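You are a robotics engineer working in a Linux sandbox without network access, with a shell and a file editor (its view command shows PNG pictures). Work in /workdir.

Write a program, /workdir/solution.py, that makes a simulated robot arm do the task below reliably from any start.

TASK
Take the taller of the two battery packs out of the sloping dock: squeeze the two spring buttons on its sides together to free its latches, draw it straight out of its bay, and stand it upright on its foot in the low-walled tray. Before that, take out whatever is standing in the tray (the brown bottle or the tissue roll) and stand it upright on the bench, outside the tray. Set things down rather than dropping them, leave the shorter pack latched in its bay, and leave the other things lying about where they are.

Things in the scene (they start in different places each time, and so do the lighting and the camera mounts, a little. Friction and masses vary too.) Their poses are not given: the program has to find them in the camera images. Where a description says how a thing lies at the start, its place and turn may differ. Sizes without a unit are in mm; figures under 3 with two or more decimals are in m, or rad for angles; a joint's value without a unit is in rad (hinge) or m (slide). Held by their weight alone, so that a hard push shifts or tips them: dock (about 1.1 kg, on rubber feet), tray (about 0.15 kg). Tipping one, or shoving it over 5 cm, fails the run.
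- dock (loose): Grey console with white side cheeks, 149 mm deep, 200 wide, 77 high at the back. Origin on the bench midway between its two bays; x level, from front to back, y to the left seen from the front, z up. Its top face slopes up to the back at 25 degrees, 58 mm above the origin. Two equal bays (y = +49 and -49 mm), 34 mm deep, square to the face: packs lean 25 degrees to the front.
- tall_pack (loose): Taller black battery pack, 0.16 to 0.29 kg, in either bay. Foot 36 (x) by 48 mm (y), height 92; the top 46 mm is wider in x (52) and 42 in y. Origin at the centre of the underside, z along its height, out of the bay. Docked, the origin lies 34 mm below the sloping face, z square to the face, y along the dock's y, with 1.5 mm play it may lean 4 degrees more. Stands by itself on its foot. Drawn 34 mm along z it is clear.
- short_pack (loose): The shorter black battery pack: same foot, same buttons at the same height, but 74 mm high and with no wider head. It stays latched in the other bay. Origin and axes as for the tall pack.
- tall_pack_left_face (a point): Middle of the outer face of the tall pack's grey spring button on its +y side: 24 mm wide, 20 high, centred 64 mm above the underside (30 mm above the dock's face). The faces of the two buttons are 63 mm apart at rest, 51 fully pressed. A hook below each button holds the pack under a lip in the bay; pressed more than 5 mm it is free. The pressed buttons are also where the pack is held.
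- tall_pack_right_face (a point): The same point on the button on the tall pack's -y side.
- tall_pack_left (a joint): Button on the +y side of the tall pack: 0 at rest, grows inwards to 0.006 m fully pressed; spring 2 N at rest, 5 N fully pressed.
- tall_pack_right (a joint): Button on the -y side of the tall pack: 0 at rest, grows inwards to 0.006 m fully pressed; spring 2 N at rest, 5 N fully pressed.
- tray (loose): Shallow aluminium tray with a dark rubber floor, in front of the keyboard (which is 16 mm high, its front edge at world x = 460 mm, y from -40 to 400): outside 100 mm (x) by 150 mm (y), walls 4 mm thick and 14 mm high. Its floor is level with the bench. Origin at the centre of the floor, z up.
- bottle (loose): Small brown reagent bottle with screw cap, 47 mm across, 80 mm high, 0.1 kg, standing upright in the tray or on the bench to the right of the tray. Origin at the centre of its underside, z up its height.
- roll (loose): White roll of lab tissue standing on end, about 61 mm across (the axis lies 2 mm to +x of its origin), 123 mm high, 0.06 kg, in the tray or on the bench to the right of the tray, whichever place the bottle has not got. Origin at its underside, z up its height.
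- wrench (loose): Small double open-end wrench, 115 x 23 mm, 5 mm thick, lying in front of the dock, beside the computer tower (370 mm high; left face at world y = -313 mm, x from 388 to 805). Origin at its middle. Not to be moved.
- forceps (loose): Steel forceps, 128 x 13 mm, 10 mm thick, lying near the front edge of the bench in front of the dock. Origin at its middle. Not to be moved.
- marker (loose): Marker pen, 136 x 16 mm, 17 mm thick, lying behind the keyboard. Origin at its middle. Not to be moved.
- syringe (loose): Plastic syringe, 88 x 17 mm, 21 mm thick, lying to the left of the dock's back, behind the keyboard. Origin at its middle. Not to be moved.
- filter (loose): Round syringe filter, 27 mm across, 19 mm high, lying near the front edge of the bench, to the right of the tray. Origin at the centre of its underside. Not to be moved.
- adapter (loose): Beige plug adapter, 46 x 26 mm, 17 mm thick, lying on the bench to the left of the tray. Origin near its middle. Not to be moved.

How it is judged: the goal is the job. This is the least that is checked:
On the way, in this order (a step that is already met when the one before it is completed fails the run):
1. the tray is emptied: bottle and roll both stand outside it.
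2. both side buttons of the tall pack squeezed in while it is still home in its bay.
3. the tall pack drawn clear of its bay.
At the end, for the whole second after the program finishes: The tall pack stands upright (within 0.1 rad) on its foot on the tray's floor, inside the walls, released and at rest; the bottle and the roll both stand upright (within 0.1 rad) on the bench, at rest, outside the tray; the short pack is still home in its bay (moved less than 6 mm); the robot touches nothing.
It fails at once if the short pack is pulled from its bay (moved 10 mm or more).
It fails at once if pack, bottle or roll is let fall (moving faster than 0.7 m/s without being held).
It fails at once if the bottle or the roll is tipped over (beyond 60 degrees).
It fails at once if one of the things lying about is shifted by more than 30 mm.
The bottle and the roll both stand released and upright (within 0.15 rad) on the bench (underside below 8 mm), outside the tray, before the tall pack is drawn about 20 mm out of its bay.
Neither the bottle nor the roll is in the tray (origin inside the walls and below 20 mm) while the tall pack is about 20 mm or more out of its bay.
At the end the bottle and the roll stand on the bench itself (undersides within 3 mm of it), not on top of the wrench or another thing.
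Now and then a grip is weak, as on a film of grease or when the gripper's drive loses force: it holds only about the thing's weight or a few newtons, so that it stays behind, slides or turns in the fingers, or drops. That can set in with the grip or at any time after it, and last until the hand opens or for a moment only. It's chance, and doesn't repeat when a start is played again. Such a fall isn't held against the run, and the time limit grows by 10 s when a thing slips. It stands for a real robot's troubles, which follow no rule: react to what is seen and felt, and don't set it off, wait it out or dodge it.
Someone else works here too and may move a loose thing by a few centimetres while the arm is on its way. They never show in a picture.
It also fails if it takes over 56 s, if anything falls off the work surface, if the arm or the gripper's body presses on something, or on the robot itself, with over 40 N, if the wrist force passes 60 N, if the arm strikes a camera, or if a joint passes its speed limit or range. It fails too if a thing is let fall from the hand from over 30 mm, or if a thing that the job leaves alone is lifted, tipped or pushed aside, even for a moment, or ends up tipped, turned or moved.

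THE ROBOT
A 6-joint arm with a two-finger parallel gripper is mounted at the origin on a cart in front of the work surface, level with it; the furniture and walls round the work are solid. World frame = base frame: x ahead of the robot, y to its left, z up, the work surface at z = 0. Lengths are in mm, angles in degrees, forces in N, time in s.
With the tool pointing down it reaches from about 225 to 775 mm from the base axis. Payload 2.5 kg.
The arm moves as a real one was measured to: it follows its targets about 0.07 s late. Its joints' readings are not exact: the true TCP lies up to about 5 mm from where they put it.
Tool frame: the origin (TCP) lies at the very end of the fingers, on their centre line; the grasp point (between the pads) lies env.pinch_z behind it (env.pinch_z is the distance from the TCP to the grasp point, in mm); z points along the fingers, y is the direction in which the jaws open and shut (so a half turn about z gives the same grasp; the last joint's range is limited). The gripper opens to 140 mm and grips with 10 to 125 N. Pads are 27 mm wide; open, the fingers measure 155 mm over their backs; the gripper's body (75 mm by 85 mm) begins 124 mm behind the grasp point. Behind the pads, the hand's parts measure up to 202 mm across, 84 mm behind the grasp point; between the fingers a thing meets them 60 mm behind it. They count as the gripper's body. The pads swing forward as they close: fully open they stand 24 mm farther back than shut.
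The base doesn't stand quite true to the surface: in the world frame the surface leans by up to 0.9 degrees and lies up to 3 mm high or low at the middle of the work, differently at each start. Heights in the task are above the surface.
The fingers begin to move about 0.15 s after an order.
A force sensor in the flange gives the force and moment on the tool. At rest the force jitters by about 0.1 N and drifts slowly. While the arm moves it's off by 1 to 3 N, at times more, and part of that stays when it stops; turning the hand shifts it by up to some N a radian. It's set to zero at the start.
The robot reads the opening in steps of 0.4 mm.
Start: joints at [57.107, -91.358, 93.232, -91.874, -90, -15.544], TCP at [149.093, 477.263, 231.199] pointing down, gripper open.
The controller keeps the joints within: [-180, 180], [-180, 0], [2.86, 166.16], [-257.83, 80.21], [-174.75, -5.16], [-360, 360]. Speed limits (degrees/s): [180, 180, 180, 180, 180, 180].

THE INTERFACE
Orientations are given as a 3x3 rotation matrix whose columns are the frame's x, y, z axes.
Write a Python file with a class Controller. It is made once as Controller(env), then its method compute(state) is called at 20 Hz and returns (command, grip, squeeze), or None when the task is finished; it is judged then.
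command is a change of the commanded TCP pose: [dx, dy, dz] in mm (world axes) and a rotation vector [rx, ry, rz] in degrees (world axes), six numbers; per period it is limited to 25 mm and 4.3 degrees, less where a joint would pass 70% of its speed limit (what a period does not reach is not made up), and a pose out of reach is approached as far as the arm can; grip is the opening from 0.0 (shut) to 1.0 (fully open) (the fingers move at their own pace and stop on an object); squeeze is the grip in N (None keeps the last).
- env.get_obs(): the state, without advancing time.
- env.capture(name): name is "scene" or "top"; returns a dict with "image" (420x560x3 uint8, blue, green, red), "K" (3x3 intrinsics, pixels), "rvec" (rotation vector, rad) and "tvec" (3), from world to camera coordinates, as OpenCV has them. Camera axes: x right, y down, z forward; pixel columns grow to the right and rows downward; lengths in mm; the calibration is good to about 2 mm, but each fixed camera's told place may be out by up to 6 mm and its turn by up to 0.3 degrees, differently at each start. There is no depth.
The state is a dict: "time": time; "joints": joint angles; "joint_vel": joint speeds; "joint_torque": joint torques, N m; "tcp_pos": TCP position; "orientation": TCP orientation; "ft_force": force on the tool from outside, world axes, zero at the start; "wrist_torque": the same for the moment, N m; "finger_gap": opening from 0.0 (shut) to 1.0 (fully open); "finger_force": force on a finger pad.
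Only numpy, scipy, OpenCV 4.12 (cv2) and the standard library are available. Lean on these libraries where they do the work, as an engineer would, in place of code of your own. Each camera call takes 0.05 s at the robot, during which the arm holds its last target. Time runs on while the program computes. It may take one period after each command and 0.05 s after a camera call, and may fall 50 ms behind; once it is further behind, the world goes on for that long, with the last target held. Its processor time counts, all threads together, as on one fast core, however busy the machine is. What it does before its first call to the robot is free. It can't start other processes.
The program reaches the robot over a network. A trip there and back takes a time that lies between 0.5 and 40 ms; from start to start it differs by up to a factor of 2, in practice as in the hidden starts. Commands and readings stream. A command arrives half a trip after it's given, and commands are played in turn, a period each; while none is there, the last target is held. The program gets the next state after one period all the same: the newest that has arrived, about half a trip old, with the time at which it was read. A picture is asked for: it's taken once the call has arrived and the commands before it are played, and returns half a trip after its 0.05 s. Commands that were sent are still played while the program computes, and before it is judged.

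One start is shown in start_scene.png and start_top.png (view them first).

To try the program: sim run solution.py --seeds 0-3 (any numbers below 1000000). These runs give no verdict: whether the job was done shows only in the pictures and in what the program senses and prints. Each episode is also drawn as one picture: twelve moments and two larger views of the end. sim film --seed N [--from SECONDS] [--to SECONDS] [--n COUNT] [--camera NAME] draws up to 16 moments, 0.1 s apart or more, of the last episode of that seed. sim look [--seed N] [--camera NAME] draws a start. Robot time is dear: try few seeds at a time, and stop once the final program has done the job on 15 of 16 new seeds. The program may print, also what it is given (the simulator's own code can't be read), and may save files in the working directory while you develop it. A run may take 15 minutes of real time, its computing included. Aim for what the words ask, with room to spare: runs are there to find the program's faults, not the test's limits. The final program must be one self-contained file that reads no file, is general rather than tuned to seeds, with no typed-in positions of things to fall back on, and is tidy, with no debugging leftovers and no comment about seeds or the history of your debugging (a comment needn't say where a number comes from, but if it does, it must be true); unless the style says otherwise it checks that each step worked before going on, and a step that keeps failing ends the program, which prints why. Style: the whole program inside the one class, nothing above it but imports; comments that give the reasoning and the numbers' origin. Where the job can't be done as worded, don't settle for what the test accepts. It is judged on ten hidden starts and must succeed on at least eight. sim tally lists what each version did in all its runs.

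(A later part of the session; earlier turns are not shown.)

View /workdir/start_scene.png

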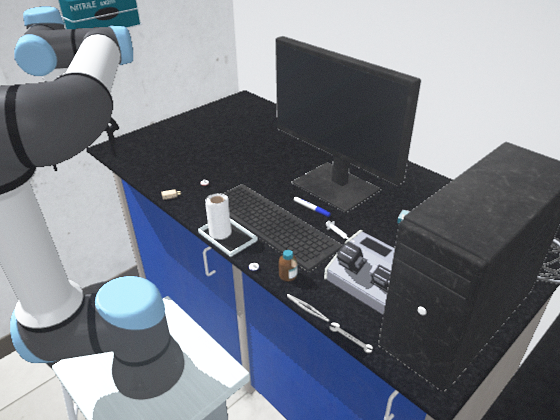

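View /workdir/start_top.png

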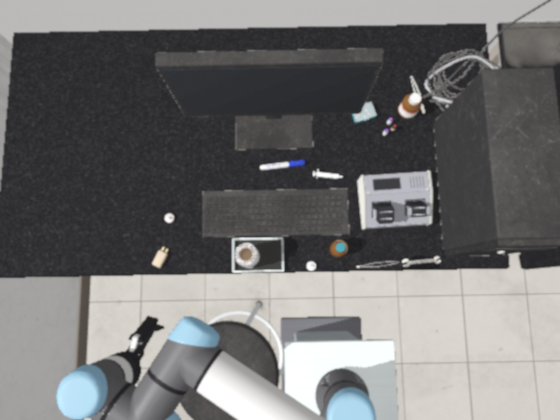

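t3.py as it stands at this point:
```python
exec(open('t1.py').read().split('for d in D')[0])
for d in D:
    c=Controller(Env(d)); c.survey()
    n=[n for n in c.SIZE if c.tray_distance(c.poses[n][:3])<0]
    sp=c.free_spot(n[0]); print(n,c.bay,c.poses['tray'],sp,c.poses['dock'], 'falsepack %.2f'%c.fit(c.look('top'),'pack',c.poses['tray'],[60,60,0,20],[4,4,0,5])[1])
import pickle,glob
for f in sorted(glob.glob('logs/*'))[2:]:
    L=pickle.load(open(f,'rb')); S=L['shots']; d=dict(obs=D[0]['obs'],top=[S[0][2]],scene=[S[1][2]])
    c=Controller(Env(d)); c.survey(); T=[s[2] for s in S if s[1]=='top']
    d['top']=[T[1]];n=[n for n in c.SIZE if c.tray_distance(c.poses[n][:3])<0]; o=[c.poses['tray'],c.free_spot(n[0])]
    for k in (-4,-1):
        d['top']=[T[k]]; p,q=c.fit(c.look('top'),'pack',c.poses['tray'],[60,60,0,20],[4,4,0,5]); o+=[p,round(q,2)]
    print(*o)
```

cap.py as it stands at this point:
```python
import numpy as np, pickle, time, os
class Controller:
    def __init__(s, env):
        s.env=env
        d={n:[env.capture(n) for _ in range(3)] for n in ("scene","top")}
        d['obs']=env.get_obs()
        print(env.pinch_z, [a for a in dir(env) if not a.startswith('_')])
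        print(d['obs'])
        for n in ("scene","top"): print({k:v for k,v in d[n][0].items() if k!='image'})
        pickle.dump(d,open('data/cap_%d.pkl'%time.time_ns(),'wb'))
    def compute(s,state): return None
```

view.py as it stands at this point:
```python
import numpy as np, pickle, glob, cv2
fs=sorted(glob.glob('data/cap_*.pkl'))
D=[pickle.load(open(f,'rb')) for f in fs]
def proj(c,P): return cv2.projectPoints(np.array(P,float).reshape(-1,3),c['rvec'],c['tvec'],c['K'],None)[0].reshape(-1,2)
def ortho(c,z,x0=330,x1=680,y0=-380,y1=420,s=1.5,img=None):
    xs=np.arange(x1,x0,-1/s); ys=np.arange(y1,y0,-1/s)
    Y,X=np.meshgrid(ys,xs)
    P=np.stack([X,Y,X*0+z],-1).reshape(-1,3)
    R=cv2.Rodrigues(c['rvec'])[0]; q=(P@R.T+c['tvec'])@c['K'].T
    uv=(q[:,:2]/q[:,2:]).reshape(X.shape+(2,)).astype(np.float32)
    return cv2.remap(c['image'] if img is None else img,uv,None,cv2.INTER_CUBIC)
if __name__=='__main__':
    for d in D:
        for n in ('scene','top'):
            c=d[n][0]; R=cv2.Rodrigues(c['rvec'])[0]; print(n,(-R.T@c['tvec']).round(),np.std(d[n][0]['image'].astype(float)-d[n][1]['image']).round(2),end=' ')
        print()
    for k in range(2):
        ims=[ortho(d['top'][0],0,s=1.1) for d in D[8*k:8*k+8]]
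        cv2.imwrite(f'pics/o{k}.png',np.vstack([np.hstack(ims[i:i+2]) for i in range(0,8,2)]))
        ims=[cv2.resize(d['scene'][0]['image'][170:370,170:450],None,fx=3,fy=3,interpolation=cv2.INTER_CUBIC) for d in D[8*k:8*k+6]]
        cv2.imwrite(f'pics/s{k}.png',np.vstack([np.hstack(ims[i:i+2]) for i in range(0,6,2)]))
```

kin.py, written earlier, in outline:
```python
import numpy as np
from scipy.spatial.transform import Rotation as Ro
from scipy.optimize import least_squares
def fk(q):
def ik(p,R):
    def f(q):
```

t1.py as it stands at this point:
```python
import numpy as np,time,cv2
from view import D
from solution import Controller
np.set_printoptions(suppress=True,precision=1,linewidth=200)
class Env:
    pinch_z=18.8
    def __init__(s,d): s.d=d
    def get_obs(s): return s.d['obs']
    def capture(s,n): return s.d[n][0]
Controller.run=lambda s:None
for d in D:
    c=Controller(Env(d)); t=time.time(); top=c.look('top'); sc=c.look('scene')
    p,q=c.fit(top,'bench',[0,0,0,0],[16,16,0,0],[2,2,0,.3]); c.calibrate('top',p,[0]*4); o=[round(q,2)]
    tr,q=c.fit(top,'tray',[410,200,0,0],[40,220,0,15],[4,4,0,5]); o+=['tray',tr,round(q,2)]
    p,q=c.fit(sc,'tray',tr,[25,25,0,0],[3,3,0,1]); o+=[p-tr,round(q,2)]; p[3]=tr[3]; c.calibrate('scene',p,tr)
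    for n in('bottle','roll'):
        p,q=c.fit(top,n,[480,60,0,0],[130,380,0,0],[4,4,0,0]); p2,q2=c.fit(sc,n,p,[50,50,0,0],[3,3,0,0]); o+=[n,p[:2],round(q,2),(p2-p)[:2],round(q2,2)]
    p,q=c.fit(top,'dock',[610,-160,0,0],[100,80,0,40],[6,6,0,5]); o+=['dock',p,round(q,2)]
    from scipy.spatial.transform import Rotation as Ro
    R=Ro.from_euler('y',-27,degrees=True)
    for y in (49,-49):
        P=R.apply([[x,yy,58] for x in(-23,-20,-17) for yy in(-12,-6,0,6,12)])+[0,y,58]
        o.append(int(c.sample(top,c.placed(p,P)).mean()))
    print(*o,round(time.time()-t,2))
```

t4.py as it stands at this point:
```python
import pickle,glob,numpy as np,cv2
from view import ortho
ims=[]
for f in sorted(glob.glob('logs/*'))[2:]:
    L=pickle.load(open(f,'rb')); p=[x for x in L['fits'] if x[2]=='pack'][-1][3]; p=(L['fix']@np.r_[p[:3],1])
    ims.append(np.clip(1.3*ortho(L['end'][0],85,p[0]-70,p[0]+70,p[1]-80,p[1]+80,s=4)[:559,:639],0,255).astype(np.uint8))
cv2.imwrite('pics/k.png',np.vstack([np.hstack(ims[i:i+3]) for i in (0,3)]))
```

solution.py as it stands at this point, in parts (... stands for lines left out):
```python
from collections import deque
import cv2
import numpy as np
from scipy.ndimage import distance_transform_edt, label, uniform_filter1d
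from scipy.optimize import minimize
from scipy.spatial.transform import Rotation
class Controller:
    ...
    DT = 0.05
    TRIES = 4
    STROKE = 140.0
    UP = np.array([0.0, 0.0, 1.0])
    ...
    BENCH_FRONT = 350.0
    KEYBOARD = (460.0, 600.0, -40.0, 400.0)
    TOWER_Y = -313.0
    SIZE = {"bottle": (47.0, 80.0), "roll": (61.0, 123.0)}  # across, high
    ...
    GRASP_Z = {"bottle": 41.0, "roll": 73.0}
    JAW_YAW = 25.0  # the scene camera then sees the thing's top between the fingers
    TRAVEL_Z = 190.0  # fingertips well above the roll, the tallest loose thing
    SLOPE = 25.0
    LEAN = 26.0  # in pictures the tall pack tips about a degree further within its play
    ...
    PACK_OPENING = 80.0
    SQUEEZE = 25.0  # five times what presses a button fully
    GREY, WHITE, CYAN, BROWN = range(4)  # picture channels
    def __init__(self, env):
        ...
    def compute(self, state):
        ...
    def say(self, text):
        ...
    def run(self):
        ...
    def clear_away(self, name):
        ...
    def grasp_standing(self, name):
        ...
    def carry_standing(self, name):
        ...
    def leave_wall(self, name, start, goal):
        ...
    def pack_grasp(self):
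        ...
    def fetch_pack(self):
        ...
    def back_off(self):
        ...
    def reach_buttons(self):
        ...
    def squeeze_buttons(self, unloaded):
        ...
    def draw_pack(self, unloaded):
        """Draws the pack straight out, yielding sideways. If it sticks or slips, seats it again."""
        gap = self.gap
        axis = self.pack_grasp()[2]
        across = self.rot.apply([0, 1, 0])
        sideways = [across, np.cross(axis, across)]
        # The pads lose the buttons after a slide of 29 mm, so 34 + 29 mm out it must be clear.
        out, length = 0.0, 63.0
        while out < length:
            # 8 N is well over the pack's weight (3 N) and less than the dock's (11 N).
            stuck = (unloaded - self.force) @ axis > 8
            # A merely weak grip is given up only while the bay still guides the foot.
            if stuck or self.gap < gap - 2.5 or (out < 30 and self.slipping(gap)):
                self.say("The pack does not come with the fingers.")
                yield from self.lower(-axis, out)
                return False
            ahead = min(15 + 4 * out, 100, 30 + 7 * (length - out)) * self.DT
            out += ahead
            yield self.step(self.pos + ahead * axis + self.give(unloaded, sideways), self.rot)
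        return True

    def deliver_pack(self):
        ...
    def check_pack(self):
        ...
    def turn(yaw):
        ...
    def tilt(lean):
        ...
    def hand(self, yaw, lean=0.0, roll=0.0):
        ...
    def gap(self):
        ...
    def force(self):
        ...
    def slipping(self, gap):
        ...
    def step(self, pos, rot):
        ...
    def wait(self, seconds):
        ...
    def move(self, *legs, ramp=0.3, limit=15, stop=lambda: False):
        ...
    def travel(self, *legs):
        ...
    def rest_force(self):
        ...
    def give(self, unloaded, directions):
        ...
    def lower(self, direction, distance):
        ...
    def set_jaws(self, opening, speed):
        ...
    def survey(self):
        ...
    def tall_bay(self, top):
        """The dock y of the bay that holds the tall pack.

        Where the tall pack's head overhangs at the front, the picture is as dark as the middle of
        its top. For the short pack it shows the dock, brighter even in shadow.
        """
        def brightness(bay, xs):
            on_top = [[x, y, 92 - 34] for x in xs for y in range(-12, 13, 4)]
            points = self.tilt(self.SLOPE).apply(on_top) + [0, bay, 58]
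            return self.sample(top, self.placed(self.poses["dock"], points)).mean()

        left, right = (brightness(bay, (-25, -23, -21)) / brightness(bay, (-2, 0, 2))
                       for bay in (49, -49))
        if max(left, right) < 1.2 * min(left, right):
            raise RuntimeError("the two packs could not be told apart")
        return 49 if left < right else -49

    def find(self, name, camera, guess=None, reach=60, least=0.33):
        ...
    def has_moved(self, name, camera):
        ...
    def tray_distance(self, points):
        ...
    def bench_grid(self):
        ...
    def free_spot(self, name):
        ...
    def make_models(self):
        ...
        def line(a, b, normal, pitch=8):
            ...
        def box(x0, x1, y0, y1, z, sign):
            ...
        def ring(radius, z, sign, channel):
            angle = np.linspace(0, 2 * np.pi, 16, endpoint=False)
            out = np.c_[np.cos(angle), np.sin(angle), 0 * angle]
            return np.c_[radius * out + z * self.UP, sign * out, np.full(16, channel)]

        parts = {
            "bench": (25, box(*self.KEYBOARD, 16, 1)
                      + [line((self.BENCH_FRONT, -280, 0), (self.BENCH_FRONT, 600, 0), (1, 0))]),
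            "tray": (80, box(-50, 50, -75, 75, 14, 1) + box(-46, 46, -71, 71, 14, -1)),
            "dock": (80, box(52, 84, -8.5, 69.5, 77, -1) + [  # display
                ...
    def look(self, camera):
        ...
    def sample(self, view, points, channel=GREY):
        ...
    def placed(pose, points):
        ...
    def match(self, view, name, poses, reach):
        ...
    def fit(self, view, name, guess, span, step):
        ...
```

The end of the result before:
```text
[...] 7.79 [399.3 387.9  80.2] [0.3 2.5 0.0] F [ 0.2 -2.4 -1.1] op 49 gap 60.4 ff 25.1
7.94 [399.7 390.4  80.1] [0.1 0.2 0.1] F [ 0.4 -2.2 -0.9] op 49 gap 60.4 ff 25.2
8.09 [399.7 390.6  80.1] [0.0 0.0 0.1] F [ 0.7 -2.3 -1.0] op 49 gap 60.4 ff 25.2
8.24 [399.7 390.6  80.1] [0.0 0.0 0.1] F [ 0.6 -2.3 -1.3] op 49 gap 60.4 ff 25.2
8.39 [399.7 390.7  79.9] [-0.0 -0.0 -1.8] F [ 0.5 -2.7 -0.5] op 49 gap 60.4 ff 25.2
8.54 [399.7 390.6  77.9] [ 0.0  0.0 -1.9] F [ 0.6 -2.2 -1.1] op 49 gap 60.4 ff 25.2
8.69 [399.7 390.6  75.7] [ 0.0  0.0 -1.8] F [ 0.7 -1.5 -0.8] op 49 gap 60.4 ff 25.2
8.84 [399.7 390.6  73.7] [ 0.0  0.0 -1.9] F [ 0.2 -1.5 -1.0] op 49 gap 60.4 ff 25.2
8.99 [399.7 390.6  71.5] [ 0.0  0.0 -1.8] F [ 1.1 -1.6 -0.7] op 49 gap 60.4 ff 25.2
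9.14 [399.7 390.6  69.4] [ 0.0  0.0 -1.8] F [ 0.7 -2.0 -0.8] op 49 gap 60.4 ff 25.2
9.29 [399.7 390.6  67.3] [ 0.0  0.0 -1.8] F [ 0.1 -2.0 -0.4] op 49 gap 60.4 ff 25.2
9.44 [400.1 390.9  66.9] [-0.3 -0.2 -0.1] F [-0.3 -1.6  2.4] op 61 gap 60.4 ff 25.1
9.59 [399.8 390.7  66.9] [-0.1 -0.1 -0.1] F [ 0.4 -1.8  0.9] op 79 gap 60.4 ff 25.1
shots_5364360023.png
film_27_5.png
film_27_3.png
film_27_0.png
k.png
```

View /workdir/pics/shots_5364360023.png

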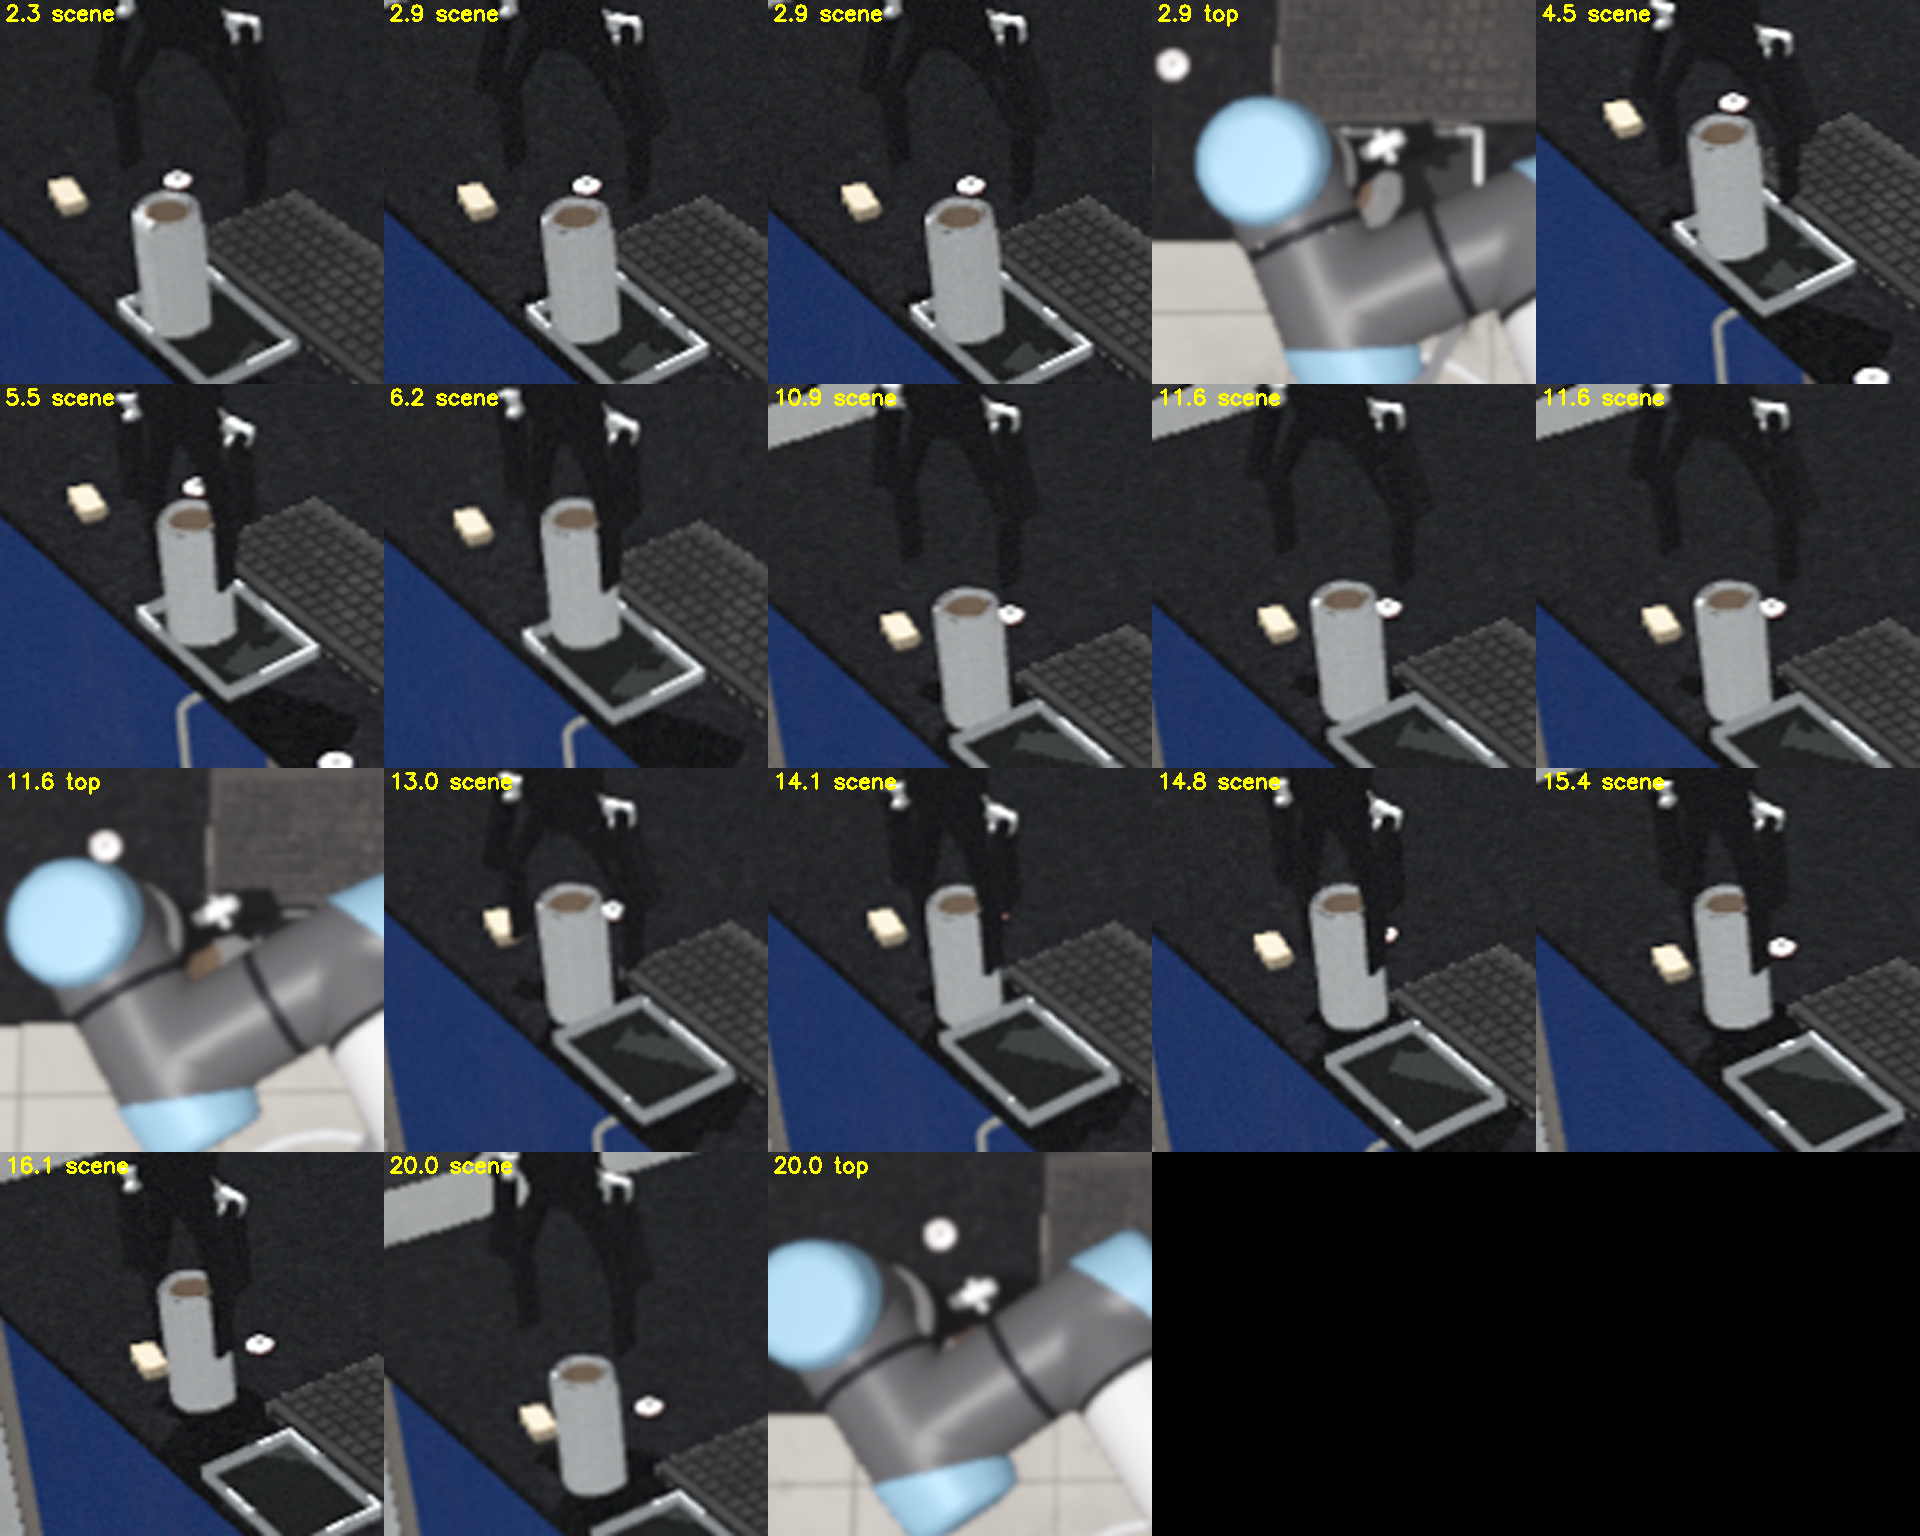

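```bash
cd /workdir; cat > t5.py <<'E'
exec(open('t1.py').read().split('for d in D')[0])
import pickle,glob
E=[];Q=[];QT=[]
for f in sorted(glob.glob('logs/*')):
    L=pickle.load(open(f,'rb')); S=L['shots']; d=dict(obs=D[0]['obs'],top=[S[0][2]],scene=[S[1][2]])
    c=Controller(Env(d)); c.survey(); e=[];q=[]
    QT.append(c.fit(c.look('top'),'tray',c.poses['tray'],[8,8,0,5],[4,4,0,5])[1])
    for s in S[2:]:
        if s[1]!='scene': continue
        d['scene']=[s[2]]; p,qq=c.fit(c.look('scene'),'tray',c.poses['tray']+c.scene_bias['tray'],[60,60,0,20],[4,4,0,5])
        e.append(np.linalg.norm((p-c.scene_bias['tray']-c.poses['tray'])[:2])); q.append(qq)
    print(f,c.poses['tray'],'err max %.1f med %.1f  q min %.2f qtop %.2f'%(max(e),np.median(e),min(q),QT[-1]))
E
python3 t5.py; python3 - <<'E'
s=open('/workdir/solution.py').read()
a='''            "tray": (80, box(-50, 50, -75, 75, 14, 1) + box(-46, 46, -71, 71, 14, -1)),
'''
assert a in s
s=s.replace(a,'''            # Top and foot of the walls: seen obliquely, rim and side merge into one light band.
            "tray": (50, [edge for z in (14, 0) for edge in
                          box(-50, 50, -75, 75, z, 1) + box(-46, 46, -71, 71, z, -1)]),
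''')
open('/workdir/solution.py','w').write(s)
E
echo; python3 t5.py
```

```text
logs/4772961817.pkl [402.8 280.    0.    0.8] err max 1.4 med 1.1  q min 0.42 qtop 0.70
logs/4826346329.pkl [406.8 215.2   0.   -1.1] err max 0.8 med 0.2  q min 0.50 qtop 0.65
logs/4971456060.pkl [403.5 279.1   0.   -0.2] err max 1.0 med 0.4  q min 0.36 qtop 0.57
logs/4973001217.pkl [404.4 233.2   0.    1.7] err max 0.6 med 0.3  q min 0.52 qtop 0.67
logs/4973185201.pkl [402.8 280.    0.    0.8] err max 1.4 med 0.7  q min 0.43 qtop 0.70
logs/4975656992.pkl [406.1 318.2   0.    1.7] err max 0.4 med 0.2  q min 0.54 qtop 0.69
logs/5007548711.pkl [406.2 303.5   0.   -0.3] err max 0.4 med 0.1  q min 0.46 qtop 0.70
logs/5011295238.pkl [406.3 293.8   0.   -1.6] err max 0.3 med 0.2  q min 0.55 qtop 0.64
logs/5364360023.pkl [403.5 279.1   0.   -0.2] err max 12.2 med 2.5  q min 0.36 qtop 0.57
logs/5365252641.pkl [402.8 280.    0.    0.8] err max 1.8 med 1.0  q min 0.40 qtop 0.70
logs/5368942974.pkl [406.2 303.5   0.   -0.3] err max 0.4 med 0.2  q min 0.46 qtop 0.70

logs/4772961817.pkl [403.  280.9   0.    0.8] err max 2.1 med 2.0  q min 0.27 qtop 0.81
logs/4826346329.pkl [406.9 215.8   0.   -1. ] err max 0.5 med 0.3  q min 0.29 qtop 0.82
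logs/4971456060.pkl [403.7 279.7   0.   -0.2] err max 1.8 med 0.3  q min 0.22 qtop 0.72
logs/4973001217.pkl [404.7 233.7   0.    1.8] err max 1.1 med 0.4  q min 0.30 qtop 0.79
logs/4973185201.pkl [403.  280.9   0.    0.8] err max 2.4 med 2.0  q min 0.24 qtop 0.81
logs/4975656992.pkl [406.3 319.    0.    1.7] err max 0.4 med 0.2  q min 0.32 qtop 0.82
logs/5007548711.pkl [406.6 304.4   0.   -0.2] err max 0.4 med 0.2  q min 0.29 qtop 0.83
logs/5011295238.pkl [406.5 294.6   0.   -1.6] err max 0.4 med 0.3  q min 0.33 qtop 0.77
logs/5364360023.pkl [403.7 279.7   0.   -0.2] err max 3.8 med 2.3  q min 0.20 qtop 0.72
logs/5365252641.pkl [403.  280.9   0.    0.8] err max 2.4 med 2.0  q min 0.26 qtop 0.81
logs/5368942974.pkl [406.6 304.4   0.   -0.2] err max 0.5 med 0.3  q min 0.29 qtop 0.83
```

```bash
cd /workdir; python3 - <<'E'
s=open('/workdir/solution.py').read()
a='''            # Top and foot of the walls: seen obliquely, rim and side merge into one light band.
            "tray": (50, [edge for z in (14, 0) for edge in
                          box(-50, 50, -75, 75, z, 1) + box(-46, 46, -71, 71, z, -1)]),
'''
assert a in s
s=s.replace(a,'''            "tray": (60, [tray]),
''')
a='''        parts = {
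'''
s=s.replace(a,'''        # To the scene camera, at the front right, a wall's rim and side merge into one light band.
        # Its edges that face that way are therefore at the foot of the wall.
        tray = np.vstack(box(-50, 50, -75, 75, 14, 1) + box(-46, 46, -71, 71, 14, -1))
        tray[tray[:, 3] + tray[:, 4] < 0, 2] = 0
'''+a)
open('/workdir/solution.py','w').write(s)
E
python3 t5.py; python3 t3.py | cut -c1-75 | head -16
```

```text
logs/4772961817.pkl [403.3 280.6   0.    0.6] err max 0.9 med 0.6  q min 0.69 qtop 0.84
logs/4826346329.pkl [406.9 215.6   0.   -1.1] err max 1.1 med 0.3  q min 0.68 qtop 0.81
logs/4971456060.pkl [403.7 279.8   0.   -0.3] err max 1.4 med 1.0  q min 0.68 qtop 0.74
logs/4973001217.pkl [404.7 233.6   0.    1.8] err max 0.8 med 0.6  q min 0.73 qtop 0.82
logs/4973185201.pkl [403.3 280.6   0.    0.6] err max 1.4 med 0.8  q min 0.68 qtop 0.84
logs/4975656992.pkl [406.3 318.9   0.    1.6] err max 0.9 med 0.6  q min 0.73 qtop 0.85
logs/5007548711.pkl [406.6 304.2   0.   -0.2] err max 0.7 med 0.5  q min 0.68 qtop 0.87
logs/5011295238.pkl [406.5 294.6   0.   -1.7] err max 0.7 med 0.2  q min 0.76 qtop 0.81
logs/5364360023.pkl [403.7 279.8   0.   -0.3] err max 4.0 med 1.4  q min 0.68 qtop 0.74
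logs/5365252641.pkl [403.3 280.6   0.    0.6] err max 1.3 med 0.8  q min 0.65 qtop 0.84
logs/5368942974.pkl [406.6 304.2   0.   -0.2] err max 1.0 med 0.6  q min 0.68 qtop 0.87
['roll'] -49 [406.9 215.2   0.   -1. ] [402. 348.  26.] [ 600.6 -177.1    0
['bottle'] -49 [404.5 233.6   0.    1.7] [398. 360.  26.] [ 615.2 -187.    
['bottle'] -49 [403.3 280.6   0.    0.5] [402. 156.  26.] [ 635.4 -184.8   
['roll'] -49 [403.6 279.9   0.   -0.2] [406. 440.  26.] [ 573.9 -175.8    0
['bottle'] 49 [406.4 294.4   0.   -1.6] [402. 420.  26.] [ 624.3 -174.4    
['roll'] 49 [406.6 304.1   0.   -0.2] [406. 436.  26.] [ 630.9 -175.2    0.
['bottle'] -49 [404.4 245.3   0.    1.8] [406. 372.  26.] [ 644.2 -128.    
['bottle'] -49 [406.2 318.9   0.    1.6] [410. 192.  26.] [ 581.3 -169.5   
['bottle'] -49 [405.8 296.    0.   -1.1] [410. 168.  26.] [ 629.5 -175.3   
['bottle'] 49 [404.1 192.9   0.    0.2] [398. 320.  26.] [ 621.3 -188.2    
['bottle'] 49 [406.4 317.1   0.   -0.7] [410. 192.  26.] [ 611.7 -173.6    
['bottle'] 49 [404.9 294.6   0.   -1.1] [406. 420.  26.] [ 625.6 -170.5    
['bottle'] -49 [404.7 232.5   0.   -0.3] [402. 360.  26.] [ 571.4 -167.2   
['roll'] 49 [404.8 229.4   0.   -0.8] [406. 432.  26.] [ 622.2 -173.3    0.
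['bottle'] -49 [405.3 293.4   0.   -0.6] [414. 420.  26.] [ 583.9 -161.7   
['bottle'] 49 [406.3 172.3   0.   -0.4] [402. 300.  26.] [ 627.  -155.5
```

```bash
cd /workdir; sed -i 's/stuck = (unloaded - self.force) @ axis > 8/stuck = out < 40 and (unloaded - self.force) @ axis > 8/' solution.py; sim run solution.py --seeds 100-107
```

```text
seed 100: ran (28.59 s, 0.52 s of it while the program computed)
  peaks (forces smoothed over 0.04 s; joint_speed as a share of its limit): {'wrist_N': 17.11, 'joint_speed': 0.36}
  printed:
    [ 11.8 s] The roll stands on the bench.
    [ 18.7 s] The tall pack is out of its bay.
    [ 27.2 s] The tall pack stands in the tray.
seed 101: ran (29.84 s, 0.63 s of it while the program computed)
  peaks (forces smoothed over 0.04 s; joint_speed as a share of its limit): {'wrist_N': 21.51, 'joint_speed': 0.37}
  printed:
    [ 12.4 s] The bottle stands on the bench.
    [ 19.1 s] The tall pack is out of its bay.
    [ 28.5 s] The tall pack stands in the tray.
seed 102: ran (30.22 s, 0.55 s of it while the program computed)
  peaks (forces smoothed over 0.04 s; joint_speed as a share of its limit): {'wrist_N': 15.68, 'joint_speed': 0.45}; upsets: ['roll was moved 26 mm at 1.4 s']
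  printed:
    [  2.2 s] The roll has moved by 27 mm.
    [ 13.1 s] The roll stands on the bench.
    [ 20.3 s] The tall pack is out of its bay.
    [ 28.8 s] The tall pack stands in the tray.
seed 103: ran (29.12 s, 0.44 s of it while the program computed)
  peaks (forces smoothed over 0.04 s; joint_speed as a share of its limit): {'wrist_N': 19.02, 'joint_speed': 0.34}; upsets: ['roll was moved 18 mm at 1.3 s']
  printed:
    [  2.2 s] The roll has moved by 20 mm.
    [ 12.3 s] The roll stands on the bench.
    [ 19.1 s] The tall pack is out of its bay.
    [ 27.7 s] The tall pack stands in the tray.
seed 104: ran (28.09 s, 0.61 s of it while the program computed)
  peaks (forces smoothed over 0.04 s; joint_speed as a share of its limit): {'wrist_N': 18.41, 'joint_speed': 0.31}
  printed:
    [ 11.8 s] The bottle stands on the bench.
    [ 18.6 s] The tall pack is out of its bay.
    [ 26.7 s] The tall pack stands in the tray.
seed 105: ran (30.37 s, 0.46 s of it while the program computed)
  peaks (forces smoothed over 0.04 s; joint_speed as a share of its limit): {'wrist_N': 21.47, 'joint_speed': 0.33}; upsets: ['roll was moved 29 mm at 1.8 s']
  printed:
    [  2.4 s] The roll has moved by 30 mm.
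    [ 13.3 s] The roll stands on the bench.
    [ 20.4 s] The tall pack is out of its bay.
    [ 29.0 s] The tall pack stands in the tray.
seed 106: ran (29.0 s, 0.47 s of it while the program computed)
  peaks (forces smoothed over 0.04 s; joint_speed as a share of its limit): {'wrist_N': 15.17, 'joint_speed': 0.36}
  printed:
    [ 12.4 s] The roll stands on the bench.
    [ 19.2 s] The tall pack is out of its bay.
    [ 27.6 s] The tall pack stands in the tray.
seed 107: ran (28.36 s, 0.42 s of it while the program computed)
  peaks (forces smoothed over 0.04 s; joint_speed as a share of its limit): {'wrist_N': 27.96, 'joint_speed': 0.42}
  printed:
    [ 11.8 s] The roll stands on the bench.
    [ 18.5 s] The tall pack is out of its bay.
    [ 27.0 s] The tall pack stands in the tray.
seed 100 drawn, picture: /workdir/pics/film_35_100.png
seed 101 drawn, picture: /workdir/pics/film_35_101.png
seed 102 drawn, picture: /workdir/pics/film_35_102.png
seed 103 drawn, picture: /workdir/pics/film_35_103.png
seed 104 drawn, picture: /workdir/pics/film_35_104.png
seed 105 drawn, picture: /workdir/pics/film_35_105.png
seed 106 drawn, picture: /workdir/pics/film_35_106.png
seed 107 drawn, picture: /workdir/pics/film_35_107.png
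8 run
```

```bash
cd /workdir; cat > ends.py <<'E'
import cv2,sys,glob,numpy as np
ims=[]
for s in range(int(sys.argv[1]),int(sys.argv[2])+1):
    im=cv2.imread(sorted(glob.glob(f'pics/film_*_{s}.png'))[-1]); a=im[675+110:675+310,100:500]; b=im[675+140:675+400,600+130:600+470]
    t=np.hstack([cv2.resize(a,(520,260)),b]); t=(255*(t/255.)**.6).astype(np.uint8); cv2.putText(t,str(s),(5,20),0,.7,(0,255,255),2); ims.append(t)
cv2.imwrite('pics/ends.png',np.vstack([np.hstack(ims[i:i+2]) for i in range(0,len(ims),2)]))
E
python3 ends.py 100 107; sim tally
```

View /workdir/pics/ends.png

```text
version 1, cap.py: 16 runs, on seeds 0-15; peak wrist force 0 N, highest fall 0 mm, largest shift of a thing to be left alone 0 mm
version 2, dev.py: 2 runs, on seeds 0-1; peak wrist force 20 N, highest fall 0 mm, largest shift of a thing to be left alone 0 mm
version 3, dev.py: 6 runs, on seeds 0,2-6; peak wrist force 20 N, highest fall 0 mm, largest shift of a thing to be left alone 1 mm
version 4, inj.py: 3 runs, on seeds 0,3,5; peak wrist force 20 N, highest fall 8 mm, largest shift of a thing to be left alone 0 mm
version 5, solution.py as it stands: 8 runs, on seeds 100-107; peak wrist force 28 N, highest fall 0 mm, largest shift of a thing to be left alone 0 mm
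```

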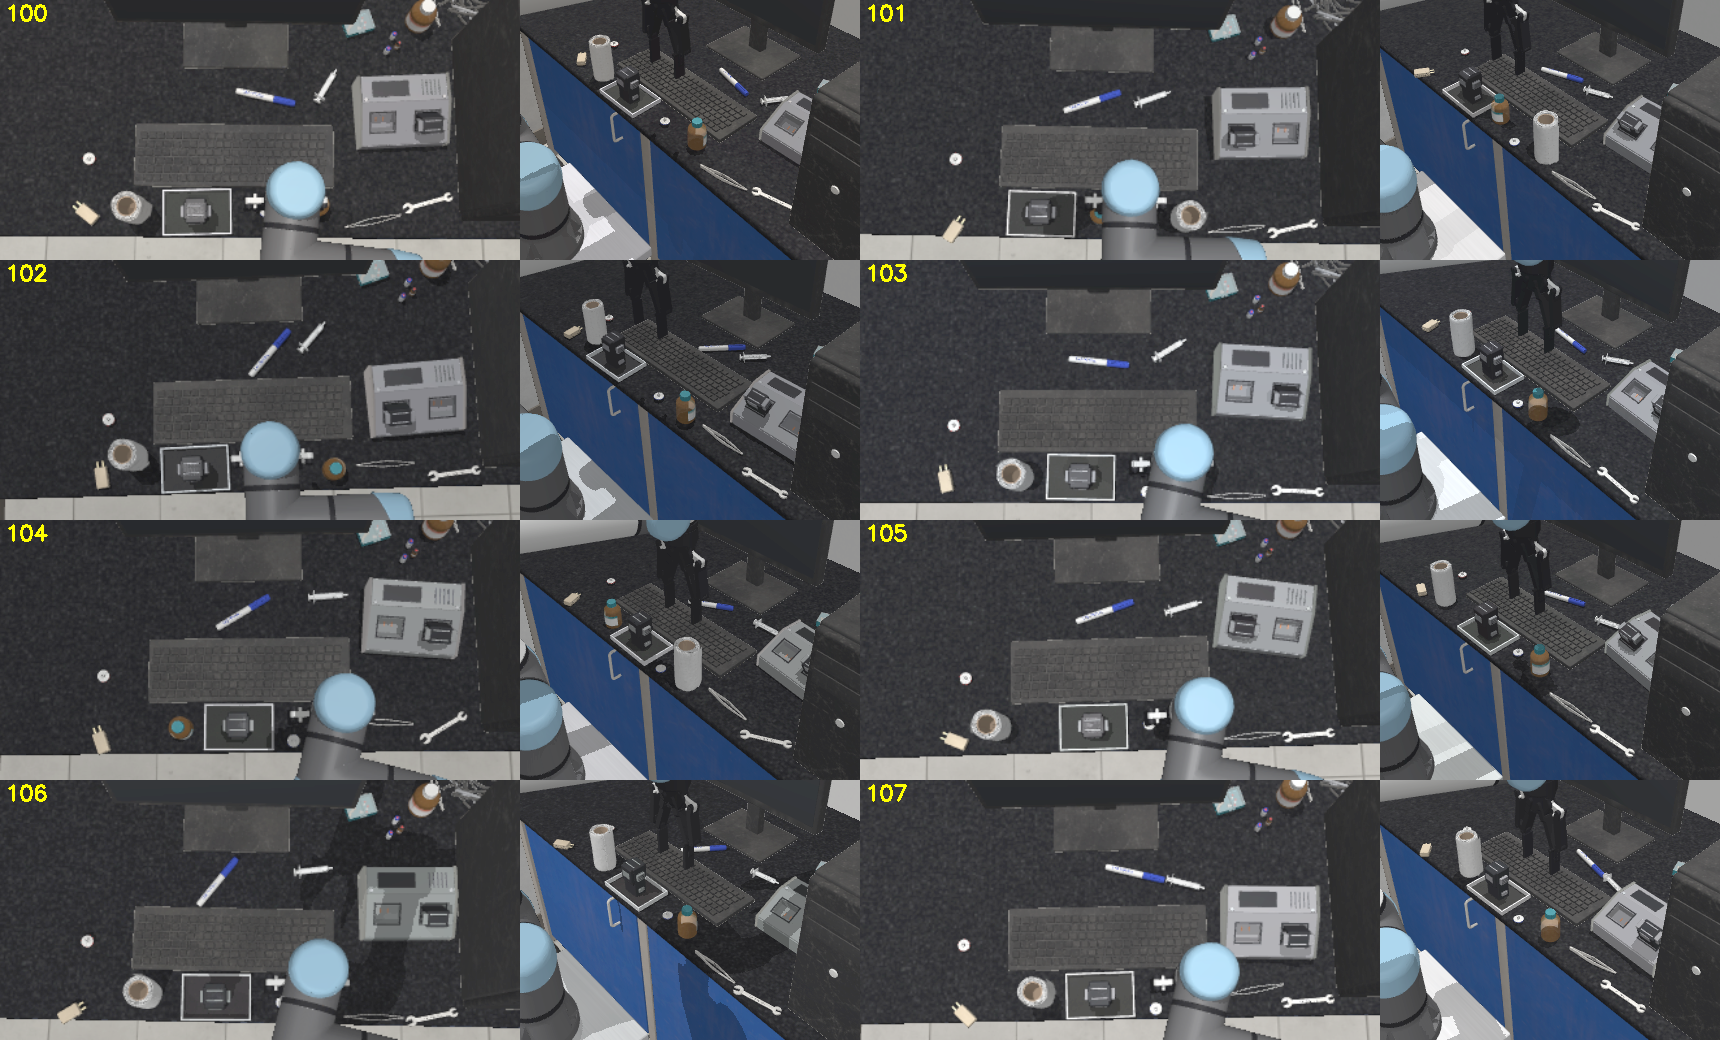

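```bash
cd /workdir; mkdir -p old; mv data/cap_* old/; sim run cap.py --seeds 200-231 | tail -1; cat > t6.py <<'E'
exec(open('t1.py').read().split('for d in D')[0])
from view import ortho
import kin
from scipy.spatial.transform import Rotation as Ro
src=open('solution.py').read().replace("        if max(left, right) <","        self.lr=(round(float(left),2),round(float(right),2))\n        if max(left, right) <")
exec(src); Controller.run=lambda s:None
f0=Controller.fit
def fit(s,v,n,*a):
    r=f0(s,v,n,*a); s.q.append(round(float(r[1]),2)); return r
Controller.fit=fit; ims=[]
for d in D:
    c=Controller(Env(d)); c.q=[]
    try:
        c.survey(); n=[n for n in c.SIZE if c.tray_distance(c.poses[n][:3])<0]; sp=c.free_spot(n[0])
        tcp,rot,ax=c.pack_grasp(); R=rot.as_matrix(); T=kin.fk(kin.ik(tcp,R)); O=[t[:3,3] for t in T]
        hand=np.array([tcp+o*ax+R@[i*14,j*w,-b] for w,b in((71,78),(68,180)) for i in(-1,1) for j in(-1,1) for o in(0,120)])
        dk=c.poses['dock']; r=c.turn(-dk[3]).apply(c.poses['roll'][:3]-dk[:3])
        print(n,c.bay,c.lr,c.q,sp,dk[[0,1,3]],'hand %.0f fore %.0f'%(kin.dbox(hand,0),kin.dbox(np.linspace(O[2],O[3]),45)),r[:2] if r[0]>-140 and n==['bottle'] else '')
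    except RuntimeError as e: print('FAIL',e,c.q)
    p=c.poses['dock']; im=ortho(d['top'][0],60,p[0]-90,p[0]+110,p[1]-120,p[1]+120,s=1)[:199,:239].copy(); cv2.putText(im,'L' if c.bay>0 else 'R',(3,20),0,.8,(0,255,255),2); ims.append(im)
cv2.imwrite('pics/k.png',np.vstack([np.hstack(ims[i:i+8]) for i in range(0,32,8)]))
E
python3 t6.py
```

View /workdir/pics/k.png

```text
32 run
['bottle'] 49 (0.72, 2.27) [0.66, 0.84, 0.87, 0.76, 0.76, 0.8, 0.6, 0.78] [398. 376.  26.] [ 605.4 -146.8  -36.2] hand 164 fore 151 
['roll'] -49 (2.59, 0.64) [0.67, 0.79, 0.87, 0.77, 0.74, 0.77, 0.61, 0.8] [398. 388.  26.] [ 631.5 -167.     3.1] hand 21 fore 35 
['roll'] 49 (0.78, 2.57) [0.78, 0.71, 0.86, 0.71, 0.74, 0.72, 0.6, 0.7] [402. 332.  26.] [ 557.3 -171.7  -10.3] hand 124 fore 148 
['roll'] 49 (0.78, 2.62) [0.67, 0.82, 0.88, 0.76, 0.72, 0.73, 0.63, 0.78] [402. 152.  26.] [ 630.1 -167.6   -7.9] hand 127 fore 100 
['roll'] 49 (0.74, 2.76) [0.71, 0.87, 0.84, 0.74, 0.7, 0.76, 0.57, 0.73] [410. 440.  26.] [ 627.  -176.5  -14.4] hand 122 fore 102 
['roll'] 49 (0.78, 2.71) [0.77, 0.82, 0.87, 0.75, 0.79, 0.75, 0.62, 0.74] [402. 332.  26.] [ 506.9 -169.4    4.5] hand 114 fore 200 
['roll'] -49 (2.42, 1.05) [0.67, 0.77, 0.81, 0.72, 0.72, 0.69, 0.62, 0.74] [406. 428.  26.] [ 509.  -181.2   -3. ] hand 13 fore 170 
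['bottle'] -49 (2.41, 0.8) [0.71, 0.79, 0.88, 0.74, 0.73, 0.86, 0.6, 0.71] [406. 308.  26.] [ 585.1 -171.5   -8.1] hand 26 fore 98 
['bottle'] -49 (1.78, 0.88) [0.71, 0.83, 0.83, 0.74, 0.67, 0.87, 0.58, 0.8] [402. 184.  26.] [ 610.5 -153.1  -37.9] hand 81 fore 114 [-129.8  -27.6]
['roll'] -49 (2.58, 0.86) [0.69, 0.76, 0.87, 0.78, 0.77, 0.71, 0.6, 0.77] [406. 176.  26.] [ 575.9 -174.2    2.7] hand 14 fore 92 
['roll'] -49 (2.94, 0.67) [0.69, 0.8, 0.86, 0.74, 0.73, 0.77, 0.61, 0.77] [402. 408.  26.] [ 582.4 -172.7    8.7] hand 4 fore 76 
['bottle'] 49 (0.86, 2.75) [0.74, 0.8, 0.86, 0.77, 0.76, 0.83, 0.59, 0.76] [402. 360.  26.] [ 605.6 -176.4    0.1] hand 114 fore 105 
['roll'] -49 (2.22, 0.75) [0.71, 0.74, 0.81, 0.66, 0.67, 0.71, 0.61, 0.76] [406. 332.  26.] [ 601.5 -176.1   -5. ] hand 20 fore 75 
['roll'] 49 (0.77, 2.08) [0.71, 0.84, 0.83, 0.75, 0.7, 0.74, 0.61, 0.79] [406. 348.  26.] [ 544.7 -166.3  -12.3] hand 131 fore 161 
['bottle'] -49 (2.23, 0.82) [0.67, 0.89, 0.83, 0.73, 0.69, 0.79, 0.62, 0.79] [402. 380.  26.] [ 481.5 -170.5   -1.6] hand 23 fore 201 [-84.5 260.3]
['bottle'] 49 (0.92, 2.21) [0.74, 0.86, 0.86, 0.73, 0.71, 0.91, 0.55, 0.76] [402. 440.  26.] [ 628.2 -179.9   -3.1] hand 113 fore 89 
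['roll'] -49 (2.32, 0.81) [0.7, 0.81, 0.87, 0.75, 0.71, 0.73, 0.62, 0.76] [406. 176.  26.] [ 627.9 -165.8   -7.3] hand 31 fore 57 
['bottle'] -49 (1.94, 0.86) [0.74, 0.76, 0.86, 0.69, 0.65, 0.85, 0.63, 0.77] [410. 300.  26.] [ 611.7 -166.8    4.2] hand 19 fore 54 
['roll'] -49 (2.4, 0.82) [0.71, 0.8, 0.87, 0.74, 0.76, 0.74, 0.62, 0.8] [406. 432.  26.] [ 620.5 -165.9   -4.9] hand 30 fore 60 
['bottle'] -49 (2.25, 0.95) [0.62, 0.73, 0.76, 0.73, 0.7, 0.9, 0.61, 0.78] [402. 304.  26.] [ 610.8 -172.9   -1.5] hand 21 fore 62 
['roll'] -49 (1.66, 0.8) [0.69, 0.75, 0.81, 0.71, 0.64, 0.72, 0.63, 0.77] [406. 420.  26.] [ 624.2 -174.2   -2.5] hand 20 fore 49 
['roll'] 49 (0.85, 2.42) [0.66, 0.78, 0.81, 0.74, 0.7, 0.74, 0.61, 0.81] [406. 376.  26.] [ 605.3 -171.2   15.4] hand 85 fore 96 
['roll'] 49 (0.94, 2.11) [0.68, 0.75, 0.81, 0.71, 0.71, 0.75, 0.62, 0.78] [406. 376.  26.] [ 541.2 -173.7    3.7] hand 111 fore 163 
['bottle'] -49 (2.39, 0.81) [0.72, 0.84, 0.86, 0.75, 0.69, 0.87, 0.61, 0.75] [402. 372.  26.] [ 638.4 -179.5   -3.1] hand 15 fore 34 
['roll'] 49 (0.74, 1.82) [0.69, 0.79, 0.82, 0.7, 0.67, 0.74, 0.64, 0.78] [406. 320.  26.] [ 606.5 -183.8   -5.1] hand 110 fore 103 
['bottle'] 49 (0.81, 2.41) [0.74, 0.85, 0.87, 0.77, 0.72, 0.91, 0.6, 0.78] [402. 384.  26.] [ 633.4 -173.3   -4.7] hand 120 fore 92 
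['roll'] 49 (1.01, 2.42) [0.63, 0.75, 0.84, 0.73, 0.73, 0.7, 0.6, 0.73] [402. 424.  26.] [ 634.1 -175.6   11.8] hand 89 fore 73 
['bottle'] 49 (0.77, 1.92) [0.65, 0.86, 0.81, 0.75, 0.69, 0.85, 0.57, 0.81] [402. 384.  26.] [ 630.1 -170.7   -3.3] hand 122 fore 94 
['bottle'] 49 (0.91, 2.46) [0.67, 0.87, 0.84, 0.73, 0.72, 0.86, 0.59, 0.71] [402. 188.  26.] [ 619.  -155.1   11.5] hand 110 fore 96 
['bottle'] 49 (0.85, 1.96) [0.68, 0.7, 0.84, 0.71, 0.68, 0.85, 0.58, 0.76] [402. 308.  26.] [ 634.2 -131.7  -29.4] hand 175 fore 152 [-121.8  -33.2]
['roll'] -49 (2.57, 0.73) [0.79, 0.85, 0.87, 0.79, 0.74, 0.7, 0.62, 0.74] [402. 404.  26.] [ 620.8 -177.1    8.7] hand 4 fore 38 
['roll'] -49 (2.63, 0.85) [0.73, 0.67, 0.82, 0.7, 0.72, 0.73, 0.61, 0.79] [402. 172.  26.] [ 575.3 -165.    -5.1] hand 31 fore 106
```

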